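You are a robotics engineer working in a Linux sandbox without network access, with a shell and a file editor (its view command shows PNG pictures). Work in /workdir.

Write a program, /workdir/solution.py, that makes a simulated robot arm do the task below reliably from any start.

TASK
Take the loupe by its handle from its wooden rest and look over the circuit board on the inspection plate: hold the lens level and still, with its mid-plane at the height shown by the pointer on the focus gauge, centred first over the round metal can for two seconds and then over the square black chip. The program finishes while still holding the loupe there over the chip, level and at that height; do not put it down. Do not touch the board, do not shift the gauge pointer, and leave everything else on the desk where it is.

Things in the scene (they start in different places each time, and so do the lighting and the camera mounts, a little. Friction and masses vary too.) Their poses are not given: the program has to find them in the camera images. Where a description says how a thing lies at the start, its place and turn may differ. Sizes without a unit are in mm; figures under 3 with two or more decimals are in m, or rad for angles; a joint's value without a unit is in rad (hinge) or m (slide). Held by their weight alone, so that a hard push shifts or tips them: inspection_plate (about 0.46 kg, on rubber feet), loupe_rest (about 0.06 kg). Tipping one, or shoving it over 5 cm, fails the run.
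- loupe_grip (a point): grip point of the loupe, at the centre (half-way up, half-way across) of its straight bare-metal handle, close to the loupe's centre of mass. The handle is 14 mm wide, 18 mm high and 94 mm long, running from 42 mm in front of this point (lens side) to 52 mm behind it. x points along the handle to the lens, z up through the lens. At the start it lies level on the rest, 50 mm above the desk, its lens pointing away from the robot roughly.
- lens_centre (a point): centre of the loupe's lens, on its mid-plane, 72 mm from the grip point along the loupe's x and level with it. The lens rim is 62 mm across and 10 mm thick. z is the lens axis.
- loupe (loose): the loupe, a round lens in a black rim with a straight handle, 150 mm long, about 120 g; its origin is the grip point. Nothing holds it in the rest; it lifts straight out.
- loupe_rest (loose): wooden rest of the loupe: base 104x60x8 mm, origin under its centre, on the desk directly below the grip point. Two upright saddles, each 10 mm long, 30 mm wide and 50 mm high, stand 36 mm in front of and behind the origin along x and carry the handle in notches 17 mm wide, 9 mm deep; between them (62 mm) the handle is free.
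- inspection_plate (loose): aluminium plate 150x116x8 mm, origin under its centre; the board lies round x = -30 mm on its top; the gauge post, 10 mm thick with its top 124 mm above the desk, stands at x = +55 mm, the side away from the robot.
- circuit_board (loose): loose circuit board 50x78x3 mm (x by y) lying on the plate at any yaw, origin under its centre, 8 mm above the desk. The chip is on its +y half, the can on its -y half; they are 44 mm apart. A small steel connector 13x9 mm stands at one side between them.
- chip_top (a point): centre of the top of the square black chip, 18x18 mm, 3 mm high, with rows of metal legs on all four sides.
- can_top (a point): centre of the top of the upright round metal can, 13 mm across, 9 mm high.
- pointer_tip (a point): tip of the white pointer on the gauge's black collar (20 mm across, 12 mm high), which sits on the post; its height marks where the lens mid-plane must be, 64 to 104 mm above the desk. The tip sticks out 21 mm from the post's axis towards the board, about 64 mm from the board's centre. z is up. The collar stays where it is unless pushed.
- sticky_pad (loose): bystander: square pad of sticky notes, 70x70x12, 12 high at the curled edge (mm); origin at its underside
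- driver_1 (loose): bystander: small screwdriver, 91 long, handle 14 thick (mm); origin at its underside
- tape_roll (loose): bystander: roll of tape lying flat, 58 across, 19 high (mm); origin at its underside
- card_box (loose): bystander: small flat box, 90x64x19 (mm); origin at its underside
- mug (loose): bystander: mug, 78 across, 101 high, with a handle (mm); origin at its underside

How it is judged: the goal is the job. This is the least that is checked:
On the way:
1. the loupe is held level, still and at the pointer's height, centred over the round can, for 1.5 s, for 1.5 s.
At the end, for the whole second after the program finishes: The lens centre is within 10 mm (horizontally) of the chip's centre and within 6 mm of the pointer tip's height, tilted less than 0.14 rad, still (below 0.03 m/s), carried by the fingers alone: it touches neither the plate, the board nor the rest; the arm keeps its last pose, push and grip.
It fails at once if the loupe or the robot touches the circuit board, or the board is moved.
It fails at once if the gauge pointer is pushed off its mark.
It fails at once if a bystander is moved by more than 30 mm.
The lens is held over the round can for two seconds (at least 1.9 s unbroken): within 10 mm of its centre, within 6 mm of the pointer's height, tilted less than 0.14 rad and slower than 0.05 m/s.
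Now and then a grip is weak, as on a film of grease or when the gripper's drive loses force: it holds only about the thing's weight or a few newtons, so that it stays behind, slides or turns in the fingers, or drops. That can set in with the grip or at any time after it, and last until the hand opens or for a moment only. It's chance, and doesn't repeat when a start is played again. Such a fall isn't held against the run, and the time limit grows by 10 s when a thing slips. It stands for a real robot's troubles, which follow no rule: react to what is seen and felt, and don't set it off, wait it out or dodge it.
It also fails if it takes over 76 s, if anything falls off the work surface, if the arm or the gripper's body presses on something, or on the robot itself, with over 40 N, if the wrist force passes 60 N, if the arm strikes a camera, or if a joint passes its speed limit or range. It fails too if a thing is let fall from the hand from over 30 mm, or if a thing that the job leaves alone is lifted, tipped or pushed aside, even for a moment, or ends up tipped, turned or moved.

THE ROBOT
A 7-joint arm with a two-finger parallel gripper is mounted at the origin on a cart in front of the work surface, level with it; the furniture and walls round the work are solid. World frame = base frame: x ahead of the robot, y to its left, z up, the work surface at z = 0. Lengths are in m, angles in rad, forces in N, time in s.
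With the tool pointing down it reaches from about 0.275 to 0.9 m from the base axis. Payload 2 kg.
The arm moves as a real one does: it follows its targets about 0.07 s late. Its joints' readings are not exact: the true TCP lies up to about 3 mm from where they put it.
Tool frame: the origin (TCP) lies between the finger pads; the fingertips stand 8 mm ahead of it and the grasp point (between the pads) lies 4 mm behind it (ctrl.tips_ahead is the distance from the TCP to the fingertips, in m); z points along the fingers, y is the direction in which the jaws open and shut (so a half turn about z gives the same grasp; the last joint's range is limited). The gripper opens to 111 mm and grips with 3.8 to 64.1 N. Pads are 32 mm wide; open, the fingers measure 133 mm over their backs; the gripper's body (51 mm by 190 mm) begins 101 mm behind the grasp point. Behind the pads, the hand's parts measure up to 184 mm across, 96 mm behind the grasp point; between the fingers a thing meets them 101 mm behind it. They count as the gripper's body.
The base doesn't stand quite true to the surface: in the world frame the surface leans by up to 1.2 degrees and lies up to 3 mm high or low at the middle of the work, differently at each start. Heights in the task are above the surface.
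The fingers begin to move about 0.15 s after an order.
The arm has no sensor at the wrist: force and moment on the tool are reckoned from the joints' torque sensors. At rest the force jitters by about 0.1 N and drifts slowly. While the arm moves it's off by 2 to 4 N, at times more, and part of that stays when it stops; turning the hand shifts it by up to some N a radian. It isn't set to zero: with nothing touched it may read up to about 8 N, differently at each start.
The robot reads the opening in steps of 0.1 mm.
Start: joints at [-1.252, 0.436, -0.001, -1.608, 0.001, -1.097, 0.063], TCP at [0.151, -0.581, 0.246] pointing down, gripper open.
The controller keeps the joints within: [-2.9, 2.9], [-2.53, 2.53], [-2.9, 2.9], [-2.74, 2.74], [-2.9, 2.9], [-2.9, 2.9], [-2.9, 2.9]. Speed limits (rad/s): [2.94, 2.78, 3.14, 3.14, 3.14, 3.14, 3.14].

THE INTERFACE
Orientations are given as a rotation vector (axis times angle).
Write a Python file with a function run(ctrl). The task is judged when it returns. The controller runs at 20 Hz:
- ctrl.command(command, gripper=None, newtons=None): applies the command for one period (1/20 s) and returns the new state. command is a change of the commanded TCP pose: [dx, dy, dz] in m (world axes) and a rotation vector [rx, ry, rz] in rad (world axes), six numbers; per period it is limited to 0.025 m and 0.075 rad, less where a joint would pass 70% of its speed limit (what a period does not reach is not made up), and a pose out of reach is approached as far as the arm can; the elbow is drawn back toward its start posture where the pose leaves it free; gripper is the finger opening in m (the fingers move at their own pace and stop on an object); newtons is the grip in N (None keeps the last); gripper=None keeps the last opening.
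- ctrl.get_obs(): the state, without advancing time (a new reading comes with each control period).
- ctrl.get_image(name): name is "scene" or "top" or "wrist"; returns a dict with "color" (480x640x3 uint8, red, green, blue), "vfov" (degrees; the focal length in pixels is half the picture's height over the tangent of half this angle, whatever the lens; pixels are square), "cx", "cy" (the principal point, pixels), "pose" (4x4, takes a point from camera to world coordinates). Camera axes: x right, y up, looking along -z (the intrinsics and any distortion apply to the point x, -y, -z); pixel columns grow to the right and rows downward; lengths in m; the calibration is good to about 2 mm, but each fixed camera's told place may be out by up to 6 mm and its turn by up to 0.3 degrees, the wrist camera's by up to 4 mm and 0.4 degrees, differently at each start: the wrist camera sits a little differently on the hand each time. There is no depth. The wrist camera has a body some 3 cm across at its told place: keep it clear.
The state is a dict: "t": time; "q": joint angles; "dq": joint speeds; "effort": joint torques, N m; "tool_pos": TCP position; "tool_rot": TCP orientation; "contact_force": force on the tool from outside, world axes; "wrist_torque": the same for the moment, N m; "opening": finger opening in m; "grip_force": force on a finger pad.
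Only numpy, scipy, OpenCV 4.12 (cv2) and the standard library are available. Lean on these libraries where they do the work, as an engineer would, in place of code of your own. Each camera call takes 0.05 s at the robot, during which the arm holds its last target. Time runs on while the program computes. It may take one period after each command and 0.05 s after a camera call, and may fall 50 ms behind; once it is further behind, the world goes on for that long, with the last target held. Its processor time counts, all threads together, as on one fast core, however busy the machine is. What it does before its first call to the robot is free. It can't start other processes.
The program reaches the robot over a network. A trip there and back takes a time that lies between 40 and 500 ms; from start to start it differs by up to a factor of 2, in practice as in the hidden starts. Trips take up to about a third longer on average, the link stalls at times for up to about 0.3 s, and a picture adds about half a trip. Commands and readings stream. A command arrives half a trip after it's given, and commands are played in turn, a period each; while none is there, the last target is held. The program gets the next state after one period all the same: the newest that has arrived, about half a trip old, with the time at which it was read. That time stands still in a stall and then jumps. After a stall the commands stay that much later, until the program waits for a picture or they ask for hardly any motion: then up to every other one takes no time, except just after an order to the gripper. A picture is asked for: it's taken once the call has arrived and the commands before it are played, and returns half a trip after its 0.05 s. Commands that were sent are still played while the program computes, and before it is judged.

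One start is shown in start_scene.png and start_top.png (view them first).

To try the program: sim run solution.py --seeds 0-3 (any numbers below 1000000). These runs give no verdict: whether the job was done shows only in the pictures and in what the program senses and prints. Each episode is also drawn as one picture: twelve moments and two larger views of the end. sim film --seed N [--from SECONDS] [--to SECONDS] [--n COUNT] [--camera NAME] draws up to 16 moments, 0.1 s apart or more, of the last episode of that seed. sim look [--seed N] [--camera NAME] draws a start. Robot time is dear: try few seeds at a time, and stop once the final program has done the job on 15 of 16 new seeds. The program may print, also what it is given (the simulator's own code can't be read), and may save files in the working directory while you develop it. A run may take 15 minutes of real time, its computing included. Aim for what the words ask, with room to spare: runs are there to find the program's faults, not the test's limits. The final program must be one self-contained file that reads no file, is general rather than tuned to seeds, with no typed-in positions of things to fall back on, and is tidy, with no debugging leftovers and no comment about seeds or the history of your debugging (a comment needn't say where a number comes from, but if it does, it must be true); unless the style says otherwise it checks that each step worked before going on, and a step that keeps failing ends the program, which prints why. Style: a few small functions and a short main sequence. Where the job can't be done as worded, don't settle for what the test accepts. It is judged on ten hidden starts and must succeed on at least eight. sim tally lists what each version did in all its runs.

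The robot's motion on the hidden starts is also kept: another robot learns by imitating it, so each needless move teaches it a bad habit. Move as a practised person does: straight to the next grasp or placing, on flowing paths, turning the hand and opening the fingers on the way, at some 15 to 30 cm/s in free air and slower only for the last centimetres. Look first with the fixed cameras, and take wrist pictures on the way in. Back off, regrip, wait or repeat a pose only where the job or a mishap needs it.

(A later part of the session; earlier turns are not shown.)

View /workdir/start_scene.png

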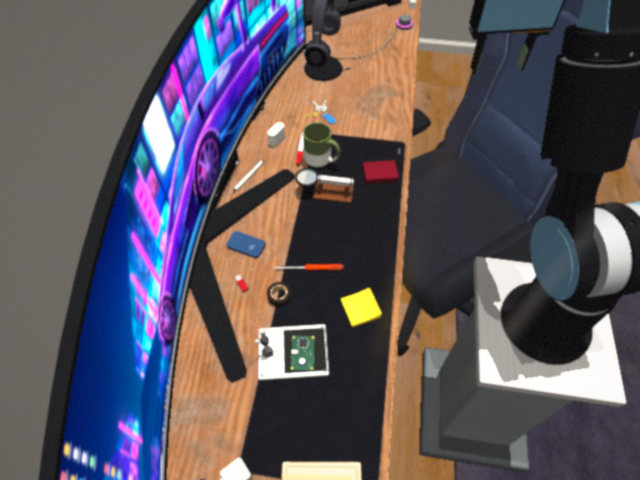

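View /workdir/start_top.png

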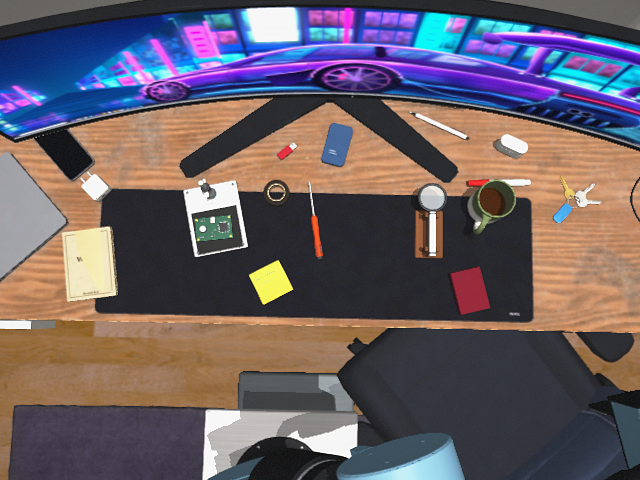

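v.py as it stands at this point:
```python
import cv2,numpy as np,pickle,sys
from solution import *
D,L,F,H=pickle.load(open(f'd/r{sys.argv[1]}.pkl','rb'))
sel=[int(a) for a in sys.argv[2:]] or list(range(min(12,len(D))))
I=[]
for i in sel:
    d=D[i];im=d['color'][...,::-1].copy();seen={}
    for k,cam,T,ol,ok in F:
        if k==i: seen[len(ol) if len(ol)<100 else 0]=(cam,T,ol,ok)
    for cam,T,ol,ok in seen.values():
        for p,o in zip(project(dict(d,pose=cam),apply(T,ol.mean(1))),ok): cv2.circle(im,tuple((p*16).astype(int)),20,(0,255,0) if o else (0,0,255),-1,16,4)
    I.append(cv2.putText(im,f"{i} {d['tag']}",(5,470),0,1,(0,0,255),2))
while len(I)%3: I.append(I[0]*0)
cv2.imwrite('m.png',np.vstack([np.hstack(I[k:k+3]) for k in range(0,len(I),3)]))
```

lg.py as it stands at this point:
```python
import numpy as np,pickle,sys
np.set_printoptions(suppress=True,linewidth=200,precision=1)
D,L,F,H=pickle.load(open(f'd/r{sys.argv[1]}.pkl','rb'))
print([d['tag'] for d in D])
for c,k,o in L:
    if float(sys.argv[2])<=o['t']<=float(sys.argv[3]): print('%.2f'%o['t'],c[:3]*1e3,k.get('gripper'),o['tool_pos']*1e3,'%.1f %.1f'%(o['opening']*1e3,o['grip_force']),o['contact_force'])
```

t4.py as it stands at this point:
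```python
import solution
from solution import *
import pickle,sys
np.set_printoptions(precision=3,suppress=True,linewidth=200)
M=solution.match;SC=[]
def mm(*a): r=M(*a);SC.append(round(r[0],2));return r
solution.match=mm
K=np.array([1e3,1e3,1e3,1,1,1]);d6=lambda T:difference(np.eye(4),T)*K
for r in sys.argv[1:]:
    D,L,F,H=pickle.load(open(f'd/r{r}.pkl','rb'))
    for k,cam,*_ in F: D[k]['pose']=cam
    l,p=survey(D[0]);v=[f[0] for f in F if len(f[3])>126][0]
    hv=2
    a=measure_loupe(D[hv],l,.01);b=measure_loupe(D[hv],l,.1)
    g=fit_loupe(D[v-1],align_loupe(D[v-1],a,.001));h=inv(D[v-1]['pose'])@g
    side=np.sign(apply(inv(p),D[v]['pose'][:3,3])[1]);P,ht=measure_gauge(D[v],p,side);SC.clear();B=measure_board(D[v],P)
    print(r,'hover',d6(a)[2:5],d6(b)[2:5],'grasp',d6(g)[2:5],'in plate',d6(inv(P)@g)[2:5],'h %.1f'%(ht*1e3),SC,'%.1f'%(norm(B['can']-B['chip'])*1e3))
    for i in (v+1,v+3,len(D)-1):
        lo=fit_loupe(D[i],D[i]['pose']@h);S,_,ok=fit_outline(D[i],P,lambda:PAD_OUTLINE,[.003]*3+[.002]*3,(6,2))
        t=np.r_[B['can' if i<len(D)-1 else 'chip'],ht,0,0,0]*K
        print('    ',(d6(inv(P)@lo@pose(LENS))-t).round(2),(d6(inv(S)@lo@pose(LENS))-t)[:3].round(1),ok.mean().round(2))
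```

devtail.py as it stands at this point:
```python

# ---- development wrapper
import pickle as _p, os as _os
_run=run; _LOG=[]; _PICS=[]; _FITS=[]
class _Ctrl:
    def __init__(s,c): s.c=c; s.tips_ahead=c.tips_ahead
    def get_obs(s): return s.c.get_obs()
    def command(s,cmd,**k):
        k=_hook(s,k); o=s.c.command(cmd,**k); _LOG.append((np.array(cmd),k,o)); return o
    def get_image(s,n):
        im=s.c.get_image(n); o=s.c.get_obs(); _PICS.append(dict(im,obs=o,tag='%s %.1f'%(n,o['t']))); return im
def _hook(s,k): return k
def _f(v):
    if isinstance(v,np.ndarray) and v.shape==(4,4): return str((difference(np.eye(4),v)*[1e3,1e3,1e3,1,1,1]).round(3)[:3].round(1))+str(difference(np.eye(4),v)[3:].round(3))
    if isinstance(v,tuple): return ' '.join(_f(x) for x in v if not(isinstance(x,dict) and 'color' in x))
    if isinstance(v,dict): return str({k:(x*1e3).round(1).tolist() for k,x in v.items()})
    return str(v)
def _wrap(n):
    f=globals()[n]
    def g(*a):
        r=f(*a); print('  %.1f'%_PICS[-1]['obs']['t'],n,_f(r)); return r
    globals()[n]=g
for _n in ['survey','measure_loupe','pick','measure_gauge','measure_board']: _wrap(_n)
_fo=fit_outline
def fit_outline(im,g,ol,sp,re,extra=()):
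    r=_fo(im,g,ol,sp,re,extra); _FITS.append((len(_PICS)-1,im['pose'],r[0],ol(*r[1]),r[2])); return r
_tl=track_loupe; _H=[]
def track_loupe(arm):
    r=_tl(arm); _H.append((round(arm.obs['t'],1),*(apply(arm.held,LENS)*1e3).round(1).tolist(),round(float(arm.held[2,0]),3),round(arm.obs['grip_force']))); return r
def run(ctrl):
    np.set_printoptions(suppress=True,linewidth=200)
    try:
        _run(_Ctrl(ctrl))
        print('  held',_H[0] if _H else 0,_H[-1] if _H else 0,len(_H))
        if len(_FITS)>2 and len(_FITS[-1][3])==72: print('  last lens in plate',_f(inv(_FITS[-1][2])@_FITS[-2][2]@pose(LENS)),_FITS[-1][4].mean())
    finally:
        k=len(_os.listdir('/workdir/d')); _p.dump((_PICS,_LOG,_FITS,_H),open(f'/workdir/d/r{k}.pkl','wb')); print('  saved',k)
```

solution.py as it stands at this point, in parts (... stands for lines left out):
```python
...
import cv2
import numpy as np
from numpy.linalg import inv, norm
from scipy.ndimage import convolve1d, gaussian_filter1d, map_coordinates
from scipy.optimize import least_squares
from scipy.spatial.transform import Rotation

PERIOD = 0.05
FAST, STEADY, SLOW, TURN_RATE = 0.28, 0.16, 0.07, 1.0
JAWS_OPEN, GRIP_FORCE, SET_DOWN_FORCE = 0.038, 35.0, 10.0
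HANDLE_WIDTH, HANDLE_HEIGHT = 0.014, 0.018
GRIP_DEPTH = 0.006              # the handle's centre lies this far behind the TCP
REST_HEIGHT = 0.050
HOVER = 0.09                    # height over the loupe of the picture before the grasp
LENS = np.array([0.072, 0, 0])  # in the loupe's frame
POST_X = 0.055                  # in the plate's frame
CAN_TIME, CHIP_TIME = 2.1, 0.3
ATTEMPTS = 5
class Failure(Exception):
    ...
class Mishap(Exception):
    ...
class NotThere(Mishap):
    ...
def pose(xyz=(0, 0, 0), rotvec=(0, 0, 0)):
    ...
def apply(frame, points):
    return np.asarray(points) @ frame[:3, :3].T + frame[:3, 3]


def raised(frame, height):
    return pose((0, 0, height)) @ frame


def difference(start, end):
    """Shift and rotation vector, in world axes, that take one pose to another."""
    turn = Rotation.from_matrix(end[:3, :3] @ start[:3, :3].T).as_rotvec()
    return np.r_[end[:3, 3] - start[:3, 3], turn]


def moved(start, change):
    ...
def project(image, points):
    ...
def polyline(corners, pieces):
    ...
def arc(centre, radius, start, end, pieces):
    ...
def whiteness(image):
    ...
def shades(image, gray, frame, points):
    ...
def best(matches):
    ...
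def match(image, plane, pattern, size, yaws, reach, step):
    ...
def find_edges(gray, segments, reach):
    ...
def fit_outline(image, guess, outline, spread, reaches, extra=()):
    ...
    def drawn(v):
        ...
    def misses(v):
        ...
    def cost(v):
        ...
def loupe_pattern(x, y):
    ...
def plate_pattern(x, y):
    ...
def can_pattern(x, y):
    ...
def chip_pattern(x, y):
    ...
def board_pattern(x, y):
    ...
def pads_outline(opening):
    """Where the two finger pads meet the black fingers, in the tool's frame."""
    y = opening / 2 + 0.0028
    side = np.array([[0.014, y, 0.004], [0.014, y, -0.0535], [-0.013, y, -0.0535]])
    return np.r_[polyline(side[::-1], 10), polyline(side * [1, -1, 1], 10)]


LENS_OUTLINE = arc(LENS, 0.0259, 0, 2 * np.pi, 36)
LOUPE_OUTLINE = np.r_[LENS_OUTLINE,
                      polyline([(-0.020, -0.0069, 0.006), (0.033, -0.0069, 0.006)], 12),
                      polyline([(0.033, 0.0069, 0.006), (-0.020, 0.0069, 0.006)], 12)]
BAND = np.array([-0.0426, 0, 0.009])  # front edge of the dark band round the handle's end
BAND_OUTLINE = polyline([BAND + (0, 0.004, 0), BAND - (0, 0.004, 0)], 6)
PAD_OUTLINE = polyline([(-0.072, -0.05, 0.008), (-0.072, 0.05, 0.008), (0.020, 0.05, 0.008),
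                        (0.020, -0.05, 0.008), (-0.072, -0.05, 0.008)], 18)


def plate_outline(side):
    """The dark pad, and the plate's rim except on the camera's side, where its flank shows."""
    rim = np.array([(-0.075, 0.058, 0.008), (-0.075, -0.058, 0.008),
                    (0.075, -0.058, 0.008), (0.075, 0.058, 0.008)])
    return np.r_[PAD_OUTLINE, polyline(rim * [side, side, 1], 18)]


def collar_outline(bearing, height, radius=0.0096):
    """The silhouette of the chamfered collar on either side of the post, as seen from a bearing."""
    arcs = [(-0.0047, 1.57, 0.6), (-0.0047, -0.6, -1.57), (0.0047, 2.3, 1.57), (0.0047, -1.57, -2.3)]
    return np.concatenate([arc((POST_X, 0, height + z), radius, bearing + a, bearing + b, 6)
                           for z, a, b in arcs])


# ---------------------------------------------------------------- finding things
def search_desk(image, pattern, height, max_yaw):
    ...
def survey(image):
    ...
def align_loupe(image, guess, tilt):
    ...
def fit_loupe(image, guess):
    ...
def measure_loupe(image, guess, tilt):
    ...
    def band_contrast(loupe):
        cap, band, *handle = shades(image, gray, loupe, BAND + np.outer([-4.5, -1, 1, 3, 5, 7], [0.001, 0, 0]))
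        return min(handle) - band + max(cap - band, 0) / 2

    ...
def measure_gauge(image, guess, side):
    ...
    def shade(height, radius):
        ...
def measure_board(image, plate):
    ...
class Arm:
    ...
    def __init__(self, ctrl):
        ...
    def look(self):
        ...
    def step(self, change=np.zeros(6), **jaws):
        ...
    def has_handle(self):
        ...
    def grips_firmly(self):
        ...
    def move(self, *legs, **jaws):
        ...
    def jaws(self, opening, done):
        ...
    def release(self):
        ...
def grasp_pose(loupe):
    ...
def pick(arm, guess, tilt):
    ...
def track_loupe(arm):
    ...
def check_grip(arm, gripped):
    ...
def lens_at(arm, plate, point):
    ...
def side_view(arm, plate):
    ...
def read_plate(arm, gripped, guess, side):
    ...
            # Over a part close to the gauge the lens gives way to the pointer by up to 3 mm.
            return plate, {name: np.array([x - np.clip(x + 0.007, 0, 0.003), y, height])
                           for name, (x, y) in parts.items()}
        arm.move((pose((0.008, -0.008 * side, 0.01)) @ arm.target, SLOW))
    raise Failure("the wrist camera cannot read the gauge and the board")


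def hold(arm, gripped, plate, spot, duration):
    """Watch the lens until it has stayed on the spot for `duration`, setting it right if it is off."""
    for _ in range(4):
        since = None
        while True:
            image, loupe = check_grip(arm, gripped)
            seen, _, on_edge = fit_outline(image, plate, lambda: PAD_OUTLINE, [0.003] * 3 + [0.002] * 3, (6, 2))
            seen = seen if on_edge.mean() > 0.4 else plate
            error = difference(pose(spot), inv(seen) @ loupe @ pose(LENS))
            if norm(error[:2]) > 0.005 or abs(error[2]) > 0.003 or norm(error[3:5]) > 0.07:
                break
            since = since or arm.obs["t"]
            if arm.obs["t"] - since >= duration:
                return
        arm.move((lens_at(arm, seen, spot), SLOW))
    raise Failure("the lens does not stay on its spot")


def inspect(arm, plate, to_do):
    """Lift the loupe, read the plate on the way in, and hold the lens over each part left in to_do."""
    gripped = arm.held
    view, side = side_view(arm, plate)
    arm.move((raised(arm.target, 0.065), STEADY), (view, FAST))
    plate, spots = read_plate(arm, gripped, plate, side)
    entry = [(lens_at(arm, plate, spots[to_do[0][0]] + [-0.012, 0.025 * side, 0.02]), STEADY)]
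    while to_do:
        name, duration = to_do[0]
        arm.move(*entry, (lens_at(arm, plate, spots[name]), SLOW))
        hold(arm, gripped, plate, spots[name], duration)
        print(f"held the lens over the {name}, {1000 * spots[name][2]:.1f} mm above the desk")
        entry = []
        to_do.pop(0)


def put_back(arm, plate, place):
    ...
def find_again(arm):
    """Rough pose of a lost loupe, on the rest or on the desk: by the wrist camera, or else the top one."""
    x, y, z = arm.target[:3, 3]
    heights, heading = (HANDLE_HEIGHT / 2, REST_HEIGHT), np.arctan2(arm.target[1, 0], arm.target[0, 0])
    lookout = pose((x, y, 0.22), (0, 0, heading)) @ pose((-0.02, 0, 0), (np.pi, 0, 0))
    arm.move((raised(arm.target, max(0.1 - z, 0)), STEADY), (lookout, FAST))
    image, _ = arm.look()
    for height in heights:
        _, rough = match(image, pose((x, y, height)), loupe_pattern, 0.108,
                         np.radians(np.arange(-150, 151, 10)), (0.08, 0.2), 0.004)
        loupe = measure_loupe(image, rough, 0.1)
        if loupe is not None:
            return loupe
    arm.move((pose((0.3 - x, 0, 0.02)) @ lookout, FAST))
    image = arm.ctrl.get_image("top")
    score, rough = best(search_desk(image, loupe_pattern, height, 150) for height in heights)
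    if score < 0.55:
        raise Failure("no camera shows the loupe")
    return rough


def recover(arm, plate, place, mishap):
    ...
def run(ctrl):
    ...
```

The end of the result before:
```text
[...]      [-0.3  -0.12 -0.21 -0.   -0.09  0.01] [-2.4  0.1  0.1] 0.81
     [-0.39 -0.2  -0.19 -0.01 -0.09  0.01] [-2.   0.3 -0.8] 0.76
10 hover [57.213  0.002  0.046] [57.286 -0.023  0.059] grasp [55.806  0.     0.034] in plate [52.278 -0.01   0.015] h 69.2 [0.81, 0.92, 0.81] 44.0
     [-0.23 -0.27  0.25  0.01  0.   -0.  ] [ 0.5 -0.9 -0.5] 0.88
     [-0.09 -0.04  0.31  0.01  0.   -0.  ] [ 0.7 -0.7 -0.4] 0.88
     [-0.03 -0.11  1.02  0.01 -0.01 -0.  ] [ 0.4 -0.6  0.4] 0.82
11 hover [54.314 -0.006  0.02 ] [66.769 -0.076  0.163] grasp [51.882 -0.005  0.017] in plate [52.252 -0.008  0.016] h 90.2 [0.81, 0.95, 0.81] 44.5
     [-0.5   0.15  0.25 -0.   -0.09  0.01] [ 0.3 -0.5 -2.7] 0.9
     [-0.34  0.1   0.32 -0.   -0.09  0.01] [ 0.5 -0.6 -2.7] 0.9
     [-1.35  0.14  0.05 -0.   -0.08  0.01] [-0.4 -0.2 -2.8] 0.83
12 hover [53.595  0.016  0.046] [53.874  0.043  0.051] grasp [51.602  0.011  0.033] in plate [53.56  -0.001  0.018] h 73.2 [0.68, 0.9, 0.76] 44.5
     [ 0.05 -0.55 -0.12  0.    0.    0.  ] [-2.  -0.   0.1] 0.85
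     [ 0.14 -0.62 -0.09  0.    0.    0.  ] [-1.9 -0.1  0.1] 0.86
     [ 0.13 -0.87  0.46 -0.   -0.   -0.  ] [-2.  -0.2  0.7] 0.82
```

```bash
cd /workdir; python3 - <<'E'
s=open('solution.py').read()
def rep(a,b):
    global s
    assert s.count(a)==1,a
    s=s.replace(a,b)
rep("arc(LENS, 0.0259","arc(LENS, 0.0261")
rep("-0.0426","-0.0449")
rep('''        cap, band, *handle = shades(image, gray, loupe, BAND + np.outer([-4.5, -1, 1, 3, 5, 7], [0.001, 0, 0]))
        return min(handle) - band + max(cap - band, 0) / 2
''','''        cap, band, handle = shades(image, gray, loupe, BAND + np.outer([-0.0043, -0.0012, 0.002], [1, 0, 0]))
        return min(cap, handle) - band
''')
open('solution.py','w').write(s)
E
sed -i 's/lambda:PAD_OUTLINE/lambda:plate_outline(1)/; s/(v+1,v+3,len(D)-1)/(v+1,len(D)-1)/' t4.py; python3 t4.py 4 5 6 7 8 9 10 11 12
```

```text
4 hover [53.137  0.001  0.016] [53.136  0.011  0.013] grasp [53.049  0.001  0.012] in plate [50.444 -0.023 -0.001] h 84.2 [0.8, 0.94, 0.83] 44.0
     [-0.16 -0.63 -1.95  0.    0.03 -0.  ] [ 0.  -1.3 -3.3] 0.67
     [ 0.09 -0.21 -0.95  0.    0.03 -0.01] [-0.1 -0.9 -1.9] 0.71
5 hover [54.376 -0.001  0.   ] [54.386 -0.007  0.003] grasp [53.463  0.001  0.01 ] in plate [50.504  0.013 -0.013] h 101.5 [0.69, 0.94, 0.83] 44.2
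     [-0.16 -0.29 -1.66 -0.   -0.02  0.  ] [-2.2  0.4 -0.5] 0.72
     [-0.26 -0.21 -1.67  0.   -0.02  0.  ] [-1.9  0.1 -1.2] 0.6
6 hover [48.325  0.001 -0.006] [48.331  0.015 -0.004] grasp [48.448  0.001 -0.018] in plate [46.454 -0.016 -0.002] h 90.2 [0.61, 0.83, 0.8] 44.0
     [-0.11 -0.71 -0.41 -0.01 -0.02  0.  ] [ 0.1 -0.4 -1.1] 0.66
     [ 0.04 -0.31 -0.27 -0.01 -0.02  0.  ] [ 0.7  0.1 -1.7] 0.67
7 hover [49.113 -0.003 -0.012] [49.116 -0.032 -0.01 ] grasp [48.303 -0.004 -0.014] in plate [50.158  0.009 -0.012] h 84.6 [0.78, 0.93, 0.82] 44.5
     [-0.26 -0.33 -0.93  0.   -0.02  0.  ] [-1.5 -0.5 -1.1] 0.6
     [-0.11 -0.66 -0.26  0.   -0.03 -0.  ] [-1.6 -1.1 -0.6] 0.49
8 hover [49.922  0.001  0.006] [49.927  0.002  0.007] grasp [49.915 -0.001 -0.006] in plate [50.485 -0.003 -0.001] h 101.9 [0.77, 0.94, 0.85] 44.6
     [-0.18 -0.62 -0.9   0.   -0.11  0.01] [-0.3 -1.1 -2.1] 0.67
     [-0.29 -0.59 -0.31  0.   -0.11  0.01] [-0.1 -1.3 -2.2] 0.7
9 hover [52.45  -0.002 -0.004] [52.437 -0.014 -0.001] grasp [50.99   0.001  0.014] in plate [52.013 -0.004 -0.011] h 94.2 [0.74, 0.89, 0.82] 43.7
     [-0.39 -0.22 -1.59 -0.   -0.11  0.01] [-2.4 -0.  -1.3] 0.68
     [-0.38 -0.23 -1.58 -0.01 -0.11  0.01] [-2.   0.2 -1.6] 0.68
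10 hover [52.793 -0.     0.019] [52.778 -0.03   0.025] grasp [53.029 -0.001  0.013] in plate [49.5   -0.008 -0.005] h 69.2 [0.81, 0.92, 0.81] 44.0
     [-0.35 -0.35 -1.05  0.01 -0.02  0.  ] [ 0.4 -0.9 -1.5] 0.69
     [-0.15 -0.19 -0.29  0.01 -0.03 -0.  ] [ 0.2 -0.7 -0.5] 0.68
11 hover [49.968  0.002 -0.012] [49.896 -0.037 -0.021] grasp [49.065 -0.    -0.005] in plate [49.436 -0.004 -0.006] h 90.2 [0.81, 0.95, 0.81] 44.5
     [-0.51  0.1  -1.07 -0.   -0.11  0.01] [ 0.2 -0.6 -3.8] 0.71
     [-1.36  0.08 -1.28 -0.   -0.1   0.01] [-0.5 -0.4 -3.3] 0.72
12 hover [48.995  0.008  0.023] [49.049  0.032  0.016] grasp [48.73   0.005  0.012] in plate [50.686 -0.007 -0.003] h 73.2 [0.68, 0.9, 0.76] 44.5
     [-0.02 -0.57 -1.56  0.   -0.02  0.  ] [-2.1 -0.1 -1.1] 0.67
     [ 0.06 -0.9  -0.95 -0.   -0.02 -0.  ] [-2.1 -0.2 -0.4] 0.59
```

```bash
cd /workdir; python3 - <<'E'
s=open('solution.py').read()
def rep(a,b):
    global s
    assert s.count(a)==1,a
    s=s.replace(a,b)
rep("GRIP_DEPTH = 0.006 ","GRIP_DEPTH = 0.004 ")
a=s.index('PAD_OUTLINE = ');b=s.index('def collar_outline')
s=s[:a]+'''

def plate_outline(side):
    """The dark pad, and the plate's rim except on the camera's side, where its flank shows."""
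    pad = [(-0.072, -0.05), (-0.072, 0.05), (0.020, 0.05), (0.020, -0.05), (-0.072, -0.05)]
    rim = side * np.array([(-0.075, 0.058), (-0.075, -0.058), (0.075, -0.058), (0.075, 0.058)])
    return np.concatenate([polyline([(x, y, 0.008) for x, y in corners], 18) for corners in (pad, rim)])


'''+s[b:]
a=s.index('def hold(');b=s.index('def inspect')
s=s[:a]+'''def hold(arm, gripped, plate, spot, duration):
    """Watch the lens until it has stayed on the spot for `duration`, setting it right if it is off.

    Returns the plate's pose as seen from there.
    """
    outline, since, corrections = plate_outline(1), None, 0
    while corrections < 4:
        image, loupe = check_grip(arm, gripped)
        seen, _, on_edge = fit_outline(image, plate, lambda: outline, [0.003] * 3 + [0.002] * 3, (6, 2))
        seen = seen if on_edge.mean() > 0.3 else plate
        error = difference(pose(spot), inv(seen) @ loupe @ pose(LENS))
        if norm(error[:2]) > 0.005 or abs(error[2]) > 0.0035 or norm(error[3:5]) > 0.07:
            arm.move((lens_at(arm, seen, spot), SLOW))
            since, corrections = None, corrections + 1
            continue
        since = since or arm.obs["t"]
        if arm.obs["t"] - since >= duration:
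            return seen
    raise Failure("the lens does not stay on its spot")


'''+s[b:]
rep("        hold(arm, gripped, plate, spots[name], duration)","        plate = hold(arm, gripped, plate, spots[name], duration)")
open('solution.py','w').write(s)
s=open('devtail.py').read().replace("len(_FITS[-1][3])==72","len(_FITS[-1][3])==126").replace("'measure_board']","'measure_board','find_again']")
open('devtail.py','w').write(s)
E
cat > hookA.py <<'E'
_S={'n':0}
def _hook(s,k):
    o=s.c.get_obs()
    if _S['n']==0 and o['grip_force']>20 and o['tool_pos'][2]>.118: _S['n']=1
    if _S['n']:
        _S['n']+=1
        if _S['n']==2: return dict(k,gripper=.02)
        if _S['n']==7: return dict(k,gripper=0.)
    return k
E
cat > hookB.py <<'E'
_S={'n':0,'weak':0}
def _hook(s,k):
    if _H and _S['n']<40:
        _S['n']+=1
        if _S['n']==25: return dict(k,newtons=3.8)
    return k
E
cat solution.py devtail.py hookA.py > devA.py; cat solution.py devtail.py hookB.py > devB.py; sim run devA.py --seeds 16-18; sim run devB.py --seeds 19-20
```

```text
seed 16: ran (29.74 s, 1.35 s of it while the program computed)
  peaks (forces smoothed over 0.04 s; joint_speed as a share of its limit): {'wrist_N': 6.62, 'joint_speed': 0.26}
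  printed:
      0.5 survey [444. 180.  50.][0.    0.    0.131] [ 548. -200.    0.][0.    0.    0.262]
      5.5 measure_loupe [448.1 186.7  51.3][-0.002  0.018  0.12 ]
      8.3 pick [448.5 186.6  51.1][-0.001  0.003  0.121]
    mishap: the loupe is no longer seen in the fingers
      13.8 measure_loupe [502.6 -89.4  25.4][-0.018  0.186  0.26 ]
      13.8 find_again [502.6 -89.4  25.4][-0.018  0.186  0.26 ]
      15.6 measure_loupe [500.5 -90.4  11.9][0.007 0.005 0.263]
      18.5 pick [501.2 -90.2  12. ][0.007 0.006 0.261]
      20.6 measure_gauge [ 553.4 -195.2    2.2][0.001 0.015 0.224] 0.07104786844568707
      20.6 measure_board {'can': [-9.7, -5.9], 'chip': [-47.4, 17.1]}
    held the lens over the can, 71.0 mm above the desk
    held the lens over the chip, 71.0 mm above the desk
      held (20.6, 72.7, 0.1, 2.6, 0.003, 34) (28.1, 72.7, 0.1, 2.4, 0.001, 34) 7
      last lens in plate [-47.6  17.   73.1][-0.    -0.005  0.003] 0.5
      saved 13
seed 17: ran (25.27 s, 1.07 s of it while the program computed)
  peaks (forces smoothed over 0.04 s; joint_speed as a share of its limit): {'wrist_N': 5.95, 'joint_speed': 0.21}
  printed:
      0.3 survey [ 560. -220.   50.][ 0.     0.    -0.131] [488. 212.   0.][0.    0.    0.131]
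      3.9 measure_loupe [ 567.6 -223.5   51.1][-0.001 -0.019 -0.102]
      6.5 pick [ 567.8 -224.1   50.1][-0.    -0.007 -0.104]
    mishap: the loupe has left the fingers
      10.6 measure_loupe [514.4  -7.5   9.1][-0.015  0.025 -0.029]
      10.6 find_again [514.4  -7.5   9.1][-0.015  0.025 -0.029]
      12.3 measure_loupe [514.8  -5.8  18.2][-0.024  0.133 -0.056]
      14.7 pick [514.7  -6.3  17.8][-0.024  0.123 -0.057]
      16.6 measure_gauge [492.9 210.    5.7][ 0.014 -0.001  0.078] 0.0884893881945959
      16.6 measure_board {'can': [-17.1, -16.7], 'chip': [-35.4, 24.4]}
    held the lens over the can, 88.5 mm above the desk
    held the lens over the chip, 88.5 mm above the desk
      held (16.6, 71.7, 0.2, 3.3, -0.005, 35) (23.8, 71.7, 0.2, 3.3, -0.004, 35) 9
      last lens in plate [-35.5  23.6  90.3][-0.    -0.005 -0.001] 0.6587301587301587
      saved 14
seed 18: ran (29.18 s, 1.49 s of it while the program computed)
  peaks (forces smoothed over 0.04 s; joint_speed as a share of its limit): {'wrist_N': 6.93, 'joint_speed': 0.3}
  printed:
      0.4 survey [576. 204.  50.][ 0.     0.    -0.393] [ 544. -164.    0.][0. 0. 0.]
      5.8 measure_loupe [572.2 199.   55.5][-0.005 -0.018 -0.363]
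      8.5 pick [572.4 198.6  54.5][-0.005 -0.014 -0.365]
    mishap: the loupe is no longer seen in the fingers
      13.5 measure_loupe [516.6   6.2  12.9][ 0.063 -0.052 -0.178]
      13.5 find_again [516.6   6.2  12.9][ 0.063 -0.052 -0.178]
      15.3 measure_loupe [517.5   5.1  12. ][ 0.011 -0.026 -0.172]
      17.9 pick [517.4   4.7  11.6][ 0.011 -0.025 -0.174]
      19.9 measure_gauge [ 543.9 -166.2    0.4][ 0.011 -0.012  0.058] 0.09149104329087063
      19.9 measure_board {'can': [-4.7, 3.3], 'chip': [-49.0, 6.9]}
    held the lens over the can, 91.5 mm above the desk
    held the lens over the chip, 91.5 mm above the desk
      held (19.9, 71.8, 0.1, 3.7, 0.005, 35) (27.6, 71.9, 0.1, 3.7, 0.008, 35) 8
      last lens in plate [-48.9   6.2  92.7][-0.    -0.003  0.   ] 0.5634920634920635
      saved 15
seed 16 drawn, picture: /workdir/pics/film_16_16.png
seed 17 drawn, picture: /workdir/pics/film_16_17.png
seed 18 drawn, picture: /workdir/pics/film_16_18.png
3 run
seed 19: ran (32.23 s, 1.22 s of it while the program computed)
  peaks (forces smoothed over 0.04 s; joint_speed as a share of its limit): {'wrist_N': 5.91, 'joint_speed': 0.43}
  printed:
      0.3 survey [544. 112.  50.][ 0.     0.    -0.524] [ 548. -140.    0.][0. 0. 0.]
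      4.8 measure_loupe [540.8 106.3  53.2][ 0.001  0.01  -0.563]
    mishap: no firm grip on the handle (4 N)
      8.0 measure_loupe [540.7 106.   53.2][-0.    -0.002 -0.566]
      9.5 pick [541.  105.7  53.2][-0.    -0.002 -0.569]
      11.5 measure_gauge [ 545.5 -145.2   -1.7][ 0.019 -0.01   0.034] 0.08190707522338171
      11.5 measure_board {'can': [-38.2, -17.6], 'chip': [-20.3, 22.6]}
    mishap: the grip is weak (the lens has moved 0 mm in the fingers)
      20.2 measure_loupe [540.5 105.4  53.2][-0.001 -0.001 -0.568]
      21.8 pick [540.4 105.3  52.9][-0.001 -0.001 -0.569]
      23.7 measure_gauge [ 545.7 -145.1   -1.7][ 0.019 -0.01   0.034] 0.08186233164792274
      23.7 measure_board {'can': [-38.2, -17.6], 'chip': [-20.3, 22.6]}
    held the lens over the can, 81.9 mm above the desk
    held the lens over the chip, 81.9 mm above the desk
      held (11.5, 72.4, 0.1, -4.1, -0.002, 35) (30.7, 72.0, 0.1, -3.5, -0.0, 35) 13
      last lens in plate [-20.7  22.4  81.6][-0.001 -0.002 -0.001] 0.7222222222222222
      saved 16
seed 20: ran (37.38 s, 1.45 s of it while the program computed)
  peaks (forces smoothed over 0.04 s; joint_speed as a share of its limit): {'wrist_N': 14.75, 'joint_speed': 0.3}
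  printed:
      0.4 survey [472. 220.  50.][ 0.     0.    -0.131] [ 532. -200.    0.][0.    0.    0.262]
      5.4 measure_loupe [474.2 229.   47.4][ 0.004 -0.002 -0.113]
    mishap: no firm grip on the handle (3 N)
      9.1 measure_loupe [474.8 228.7  46.9][-0.005 -0.008 -0.114]
      11.0 pick [474.7 227.9  46.9][-0.005 -0.007 -0.111]
      13.7 measure_gauge [ 536.9 -191.7    0.3][-0.004  0.001  0.303] 0.06422160521873588
      13.7 measure_board {'can': [-13.4, 3.1], 'chip': [-54.1, -13.8]}
    mishap: the grip is weak (the lens has moved 0 mm in the fingers)
      23.6 measure_loupe [474.6 227.5  46.8][-0.008 -0.008 -0.114]
      25.4 pick [474.5 226.8  46.7][-0.008 -0.008 -0.11 ]
      28.1 measure_gauge [ 537.  -191.7    0.3][-0.005  0.002  0.303] 0.06427790042934962
      28.1 measure_board {'can': [-13.4, 3.1], 'chip': [-54.1, -13.8]}
    held the lens over the can, 64.3 mm above the desk
    held the lens over the chip, 64.3 mm above the desk
      held (13.7, 71.8, -0.1, -2.7, 0.003, 35) (35.8, 71.6, -0.0, -3.1, 0.003, 35) 11
      last lens in plate [-54.  -14.6  65.3][-0.    -0.003  0.001] 0.4126984126984127
      saved 17
seed 19 drawn, picture: /workdir/pics/film_18_19.png
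seed 20 drawn, picture: /workdir/pics/film_18_20.png
2 run
```

```bash
cd /workdir; python3 v.py 14 0 4 5 6 7 8; cp m.png n.png;  python3 v.py 13 4 5 6 7 8 9; python3 lg.py 14 13 14.8
```

View /workdir/n.png

View /workdir/m.png

View /workdir/pics/film_18_20.png

```text
['top 0.3', 'wrist 0.9', 'wrist 3.9', 'wrist 6.5', 'wrist 10.6', 'wrist 12.3', 'wrist 14.7', 'wrist 16.6', 'wrist 19.3', 'wrist 19.8', 'wrist 20.3', 'wrist 20.8', 'wrist 21.2', 'wrist 21.6', 'wrist 23.3', 'wrist 23.8']
13.03 [ 0.   0.1 -5.4] None [515.5  -8.   91.4] 37.9 0.0 [ 2.4 -2.1  0.8]
13.10 [ 0.   0.1 -4.7] None [515.5  -7.7  82.8] 37.9 0.0 [ 2.4 -1.8 -0.3]
13.15 [ 0.   0.  -4.1] None [515.4  -7.3  75.1] 37.9 0.0 [ 2.3 -2.4 -0.3]
13.20 [ 0.   0.  -3.6] None [515.1  -7.   67.3] 37.9 0.0 [ 2.  -1.5 -0.2]
13.24 [ 0.   0.  -3.1] None [514.9  -6.8  61. ] 37.9 0.0 [ 1.9 -2.1 -0.4]
13.30 [ 0.   0.  -2.6] None [514.7  -6.6  52.6] 37.9 0.0 [ 2.6 -2.  -0.4]
13.35 [ 0.   0.  -2.1] None [514.5  -6.5  46.1] 37.9 0.0 [ 2.9 -2.3 -1.3]
13.39 [ 0.   0.  -1.5] None [514.   -6.5  41.5] 37.9 0.0 [ 2.3 -2.3 -1.4]
13.44 [ 0.  0. -1.] None [513.8  -6.4  36.9] 37.9 0.0 [ 1.7 -2.  -1. ]
13.49 [ 0.   0.  -0.5] None [514.   -6.4  33.4] 37.9 0.0 [ 1.3 -1.5 -0.2]
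13.55 [ 0.   0.  -0.2] None [515.   -6.3  30.4] 37.9 0.0 [ 1.5 -1.5 -0.7]
13.58 [ 0.   0.  -0.1] None [515.6  -6.3  28.9] 37.9 0.0 [ 1.2 -1.8 -1. ]
13.63 [ 0.  0. -0.] None [515.9  -6.2  26.9] 37.9 0.0 [ 1.3 -1.7 -1.2]
13.68 [0. 0. 0.] 0 [515.9  -6.2  25.1] 37.9 0.0 [ 1.6 -1.5 -1.3]
13.74 [0. 0. 0.] 0 [515.7  -6.2  23.4] 37.9 0.0 [ 1.5 -1.5 -1.4]
13.78 [0. 0. 0.] 0 [515.5  -6.2  22.5] 37.9 0.0 [ 1.5 -1.5 -1.7]
13.83 [0. 0. 0.] 0 [515.4  -6.2  21.8] 37.9 0.0 [ 1.4 -1.6 -1.8]
13.89 [0. 0. 0.] 0 [515.4  -6.2  21.5] 37.9 0.0 [ 1.5 -1.8 -1.7]
13.91 [0. 0. 0.] 0 [515.4  -6.2  21.4] 37.9 0.0 [ 1.4 -1.8 -1.7]
13.96 [0. 0. 0.] 0 [515.4  -6.2  21.4] 37.9 0.0 [ 1.2 -1.8 -1.6]
14.05 [0. 0. 0.] 0 [515.4  -6.2  21.4] 37.9 0.0 [ 1.3 -1.8 -1.6]
14.06 [0. 0. 0.] 0 [515.4  -6.2  21.4] 37.9 0.0 [ 1.4 -1.7 -1.5]
14.11 [0. 0. 0.] 0 [515.4  -6.2  21.4] 36.8 0.0 [ 1.3 -1.6 -1.6]
14.19 [0. 0. 0.] 0 [515.4  -6.2  21.3] 20.1 0.0 [ 1.4 -1.7 -1.6]
14.24 [0. 0. 0.] 0 [515.4  -6.2  21.3] 13.8 35.0 [ 1.3 -1.7 -0.7]
14.73 [0.  0.  0.1] None [515.4  -6.2  21.2] 13.8 35.0 [ 0.9 -1.   4.4]
14.79 [0.  0.  0.4] None [515.4  -6.2  21.2] 13.8 35.0 [ 1.1 -1.   4.3]
14.79 [0.  0.  1.1] None [515.4  -6.2  21.2] 13.8 35.0 [ 1.1 -1.   4.3]
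```

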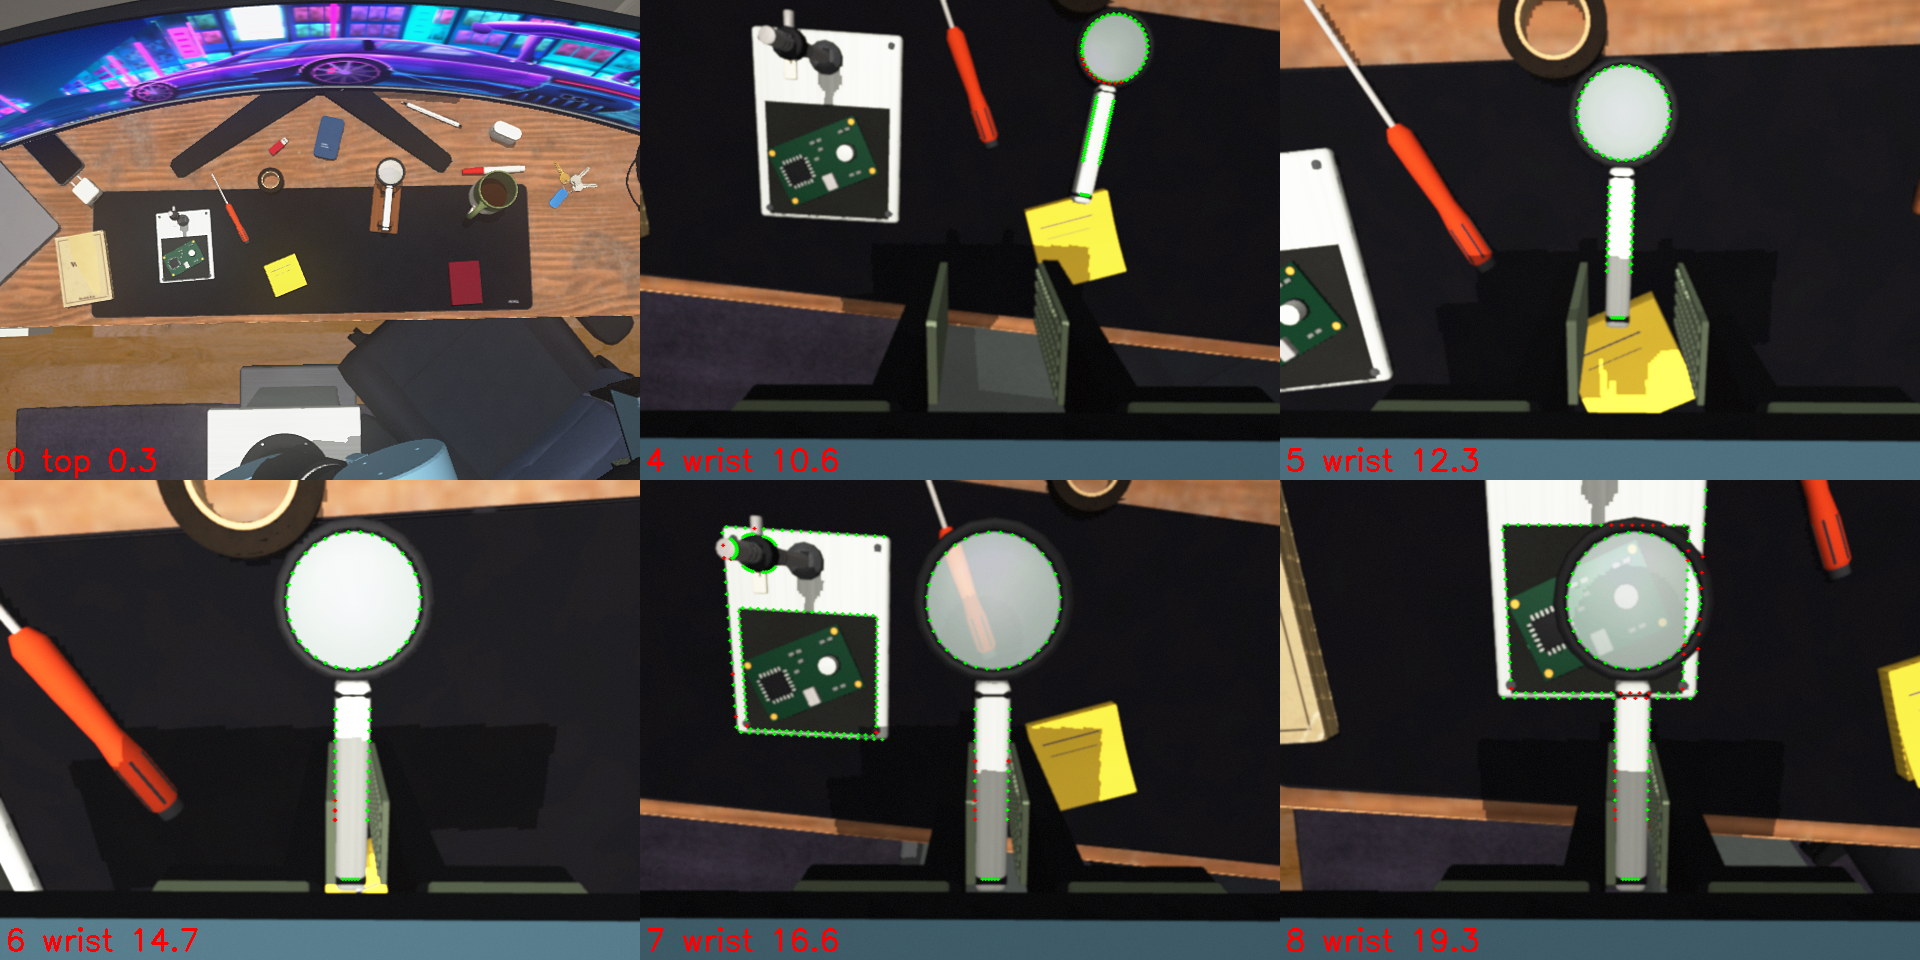

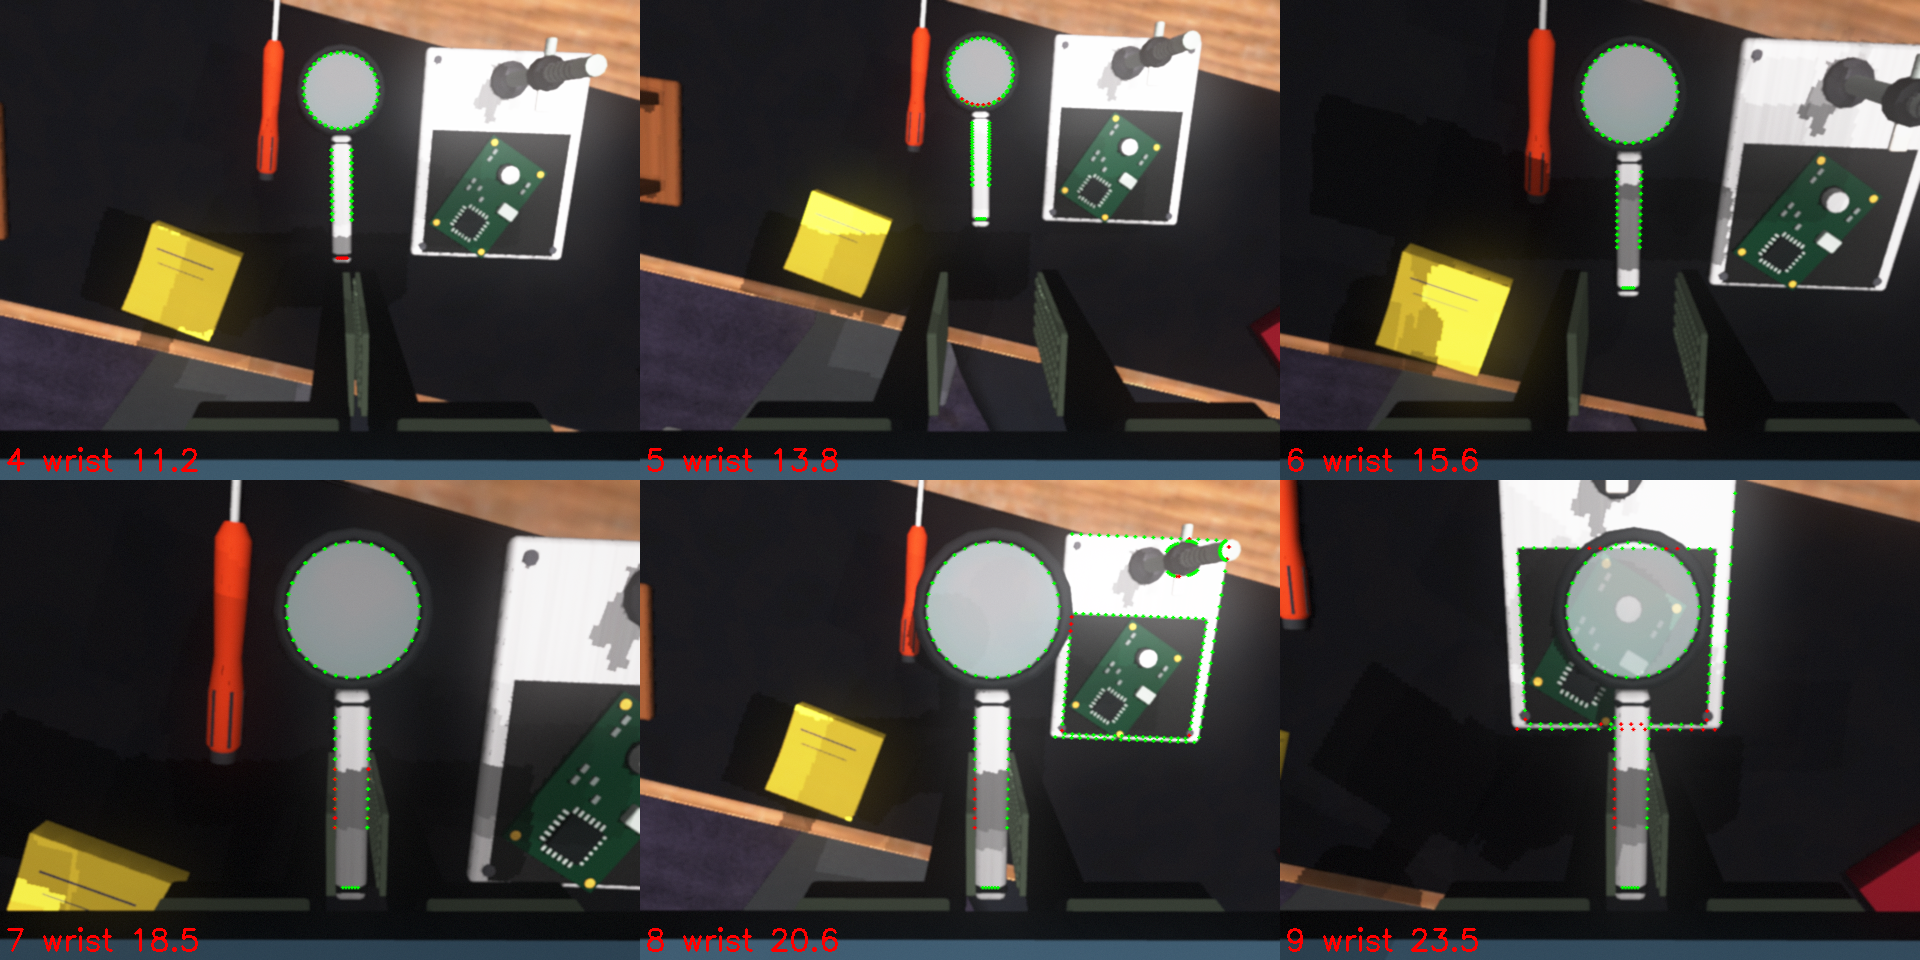

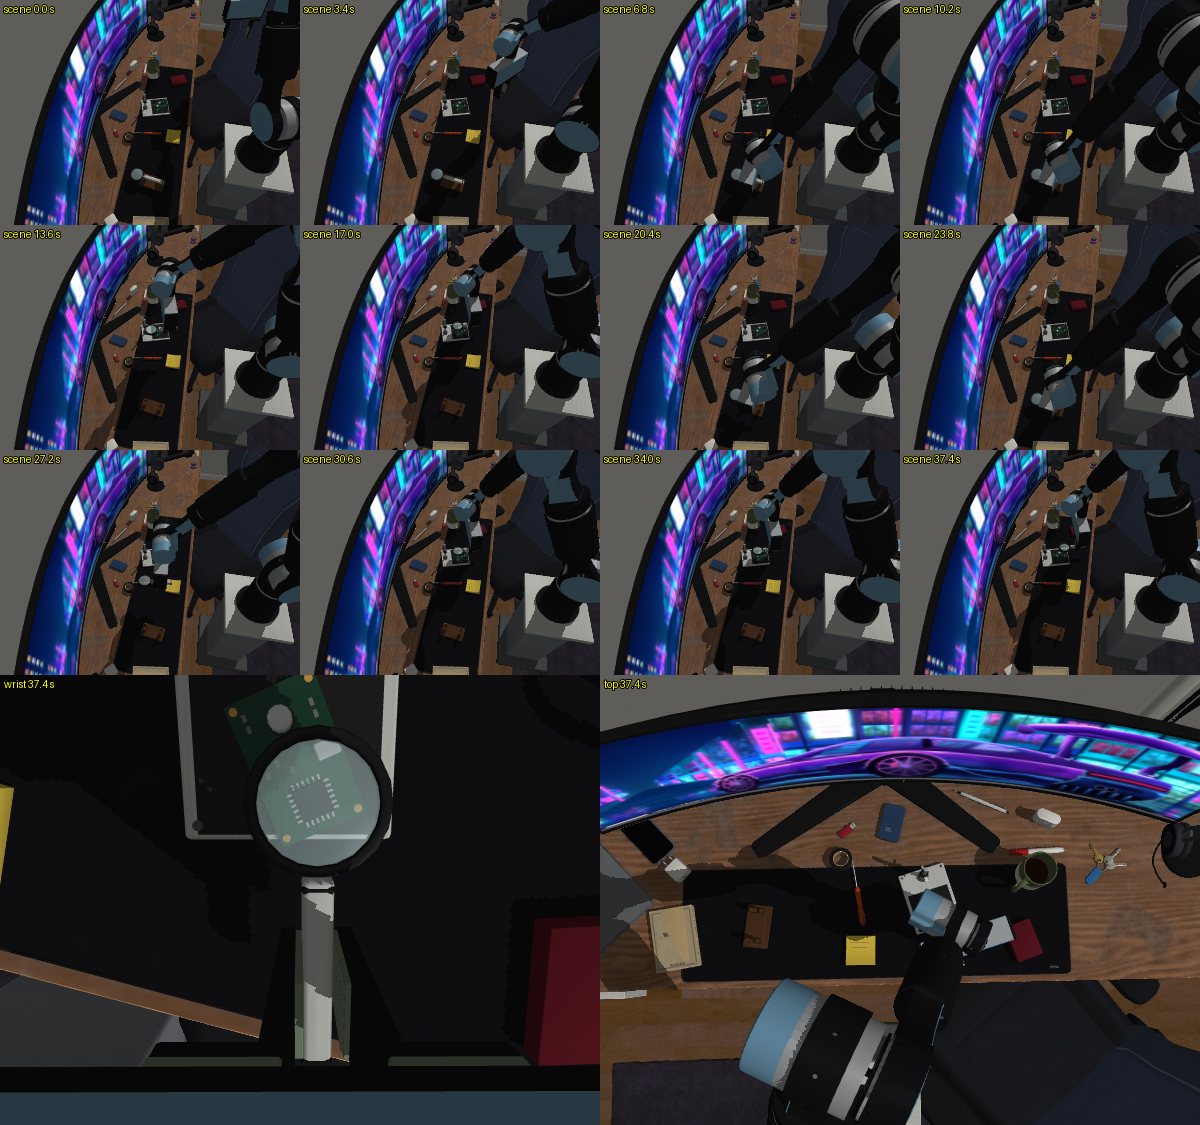

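```bash
cd /workdir; python3 - <<'E'
s=open('solution.py').read()
def rep(a,b):
    global s
    assert s.count(a)==1,a
    s=s.replace(a,b)
rep('''    heights, heading = (HANDLE_HEIGHT / 2, REST_HEIGHT), np.arctan2(arm.target[1, 0], arm.target[0, 0])
    lookout = pose((x, y, 0.22), (0, 0, heading)) @ pose((-0.02, 0, 0), (np.pi, 0, 0))
''','''    heights = HANDLE_HEIGHT / 2, REST_HEIGHT
    lookout = levelled(arm.target) @ pose((-0.02, 0, 0.22 - z), (np.pi, 0, 0))
''')
rep('''        if loupe is not None:
            return loupe
''','''        if loupe is not None:
            return levelled(loupe)
''')
rep('''def difference(''','''def levelled(frame):
    """The upright pose with the same place and heading."""
    return pose(frame[:3, 3], (0, 0, np.arctan2(frame[1, 0], frame[0, 0])))


def difference(''')
open('solution.py','w').write(s)
E
cat > hookC.py <<'E'
_S={'n':0}
def _hook(s,k):
    o=s.c.get_obs()
    if _S['n']==0 and o['grip_force']>20 and o['tool_pos'][2]>.118: _S['n']=1
    if _S['n']:
        _S['n']+=1
        if _S['n']==2: return dict(k,gripper=.0141)
        if _S['n']==3: return dict(k,gripper=0.)
    return k
E
cat solution.py devtail.py hookC.py > devC.py; sim run devC.py --seeds 21-22
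```

```text
seed 21: ran (17.97 s, 1.15 s of it while the program computed)
  peaks (forces smoothed over 0.04 s; joint_speed as a share of its limit): {'wrist_N': 6.18, 'joint_speed': 0.18}
  printed:
      0.3 survey [ 568. -172.   50.][ 0.     0.    -0.393] [560. 244.   0.][ 0.     0.    -0.262]
      3.9 measure_loupe [ 565.2 -177.    53.3][-0.003 -0.008 -0.358]
      6.3 pick [ 565.5 -177.4   52.2][ 0.     0.01  -0.359]
      8.9 measure_gauge [553.  242.4  -3.1][-0.019  0.029 -0.22 ] 0.07152635973853565
      8.9 measure_board {'can': [-53.8, 7.8], 'chip': [-10.9, 0.2]}
    held the lens over the can, 71.5 mm above the desk
    held the lens over the chip, 71.5 mm above the desk
      held (8.9, 72.1, 0.2, -0.5, 0.023, 35) (16.5, 72.0, 0.2, -0.2, 0.025, 35) 9
      last lens in plate [-10.8   0.3  71.3][-0.     0.002 -0.003] 0.7380952380952381
      saved 18
seed 22: ran (20.47 s, 0.72 s of it while the program computed)
  peaks (forces smoothed over 0.04 s; joint_speed as a share of its limit): {'wrist_N': 6.67, 'joint_speed': 0.21}
  printed:
      0.4 survey [544. 172.  50.][0.    0.    0.131] [ 540. -220.    0.][0.    0.    0.262]
      5.6 measure_loupe [544.  174.2  47.9][-0.     0.004  0.198]
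      8.5 pick [544.2 174.3  48.1][-0.001  0.007  0.197]
      11.1 measure_gauge [ 543.3 -217.9   -1.9][0.003 0.012 0.216] 0.06838554712431284
      11.1 measure_board {'can': [-41.9, -22.5], 'chip': [-21.0, 15.8]}
    held the lens over the can, 68.4 mm above the desk
    held the lens over the chip, 68.4 mm above the desk
      held (11.1, 72.0, -0.0, -2.6, 0.003, 35) (18.9, 72.0, -0.1, -3.0, 0.0, 35) 8
      last lens in plate [-21.4  16.   68.9][-0.     0.001  0.001] 0.7063492063492064
      saved 19
seed 21 drawn, picture: /workdir/pics/film_20_21.png
seed 22 drawn, picture: /workdir/pics/film_20_22.png
2 run
```

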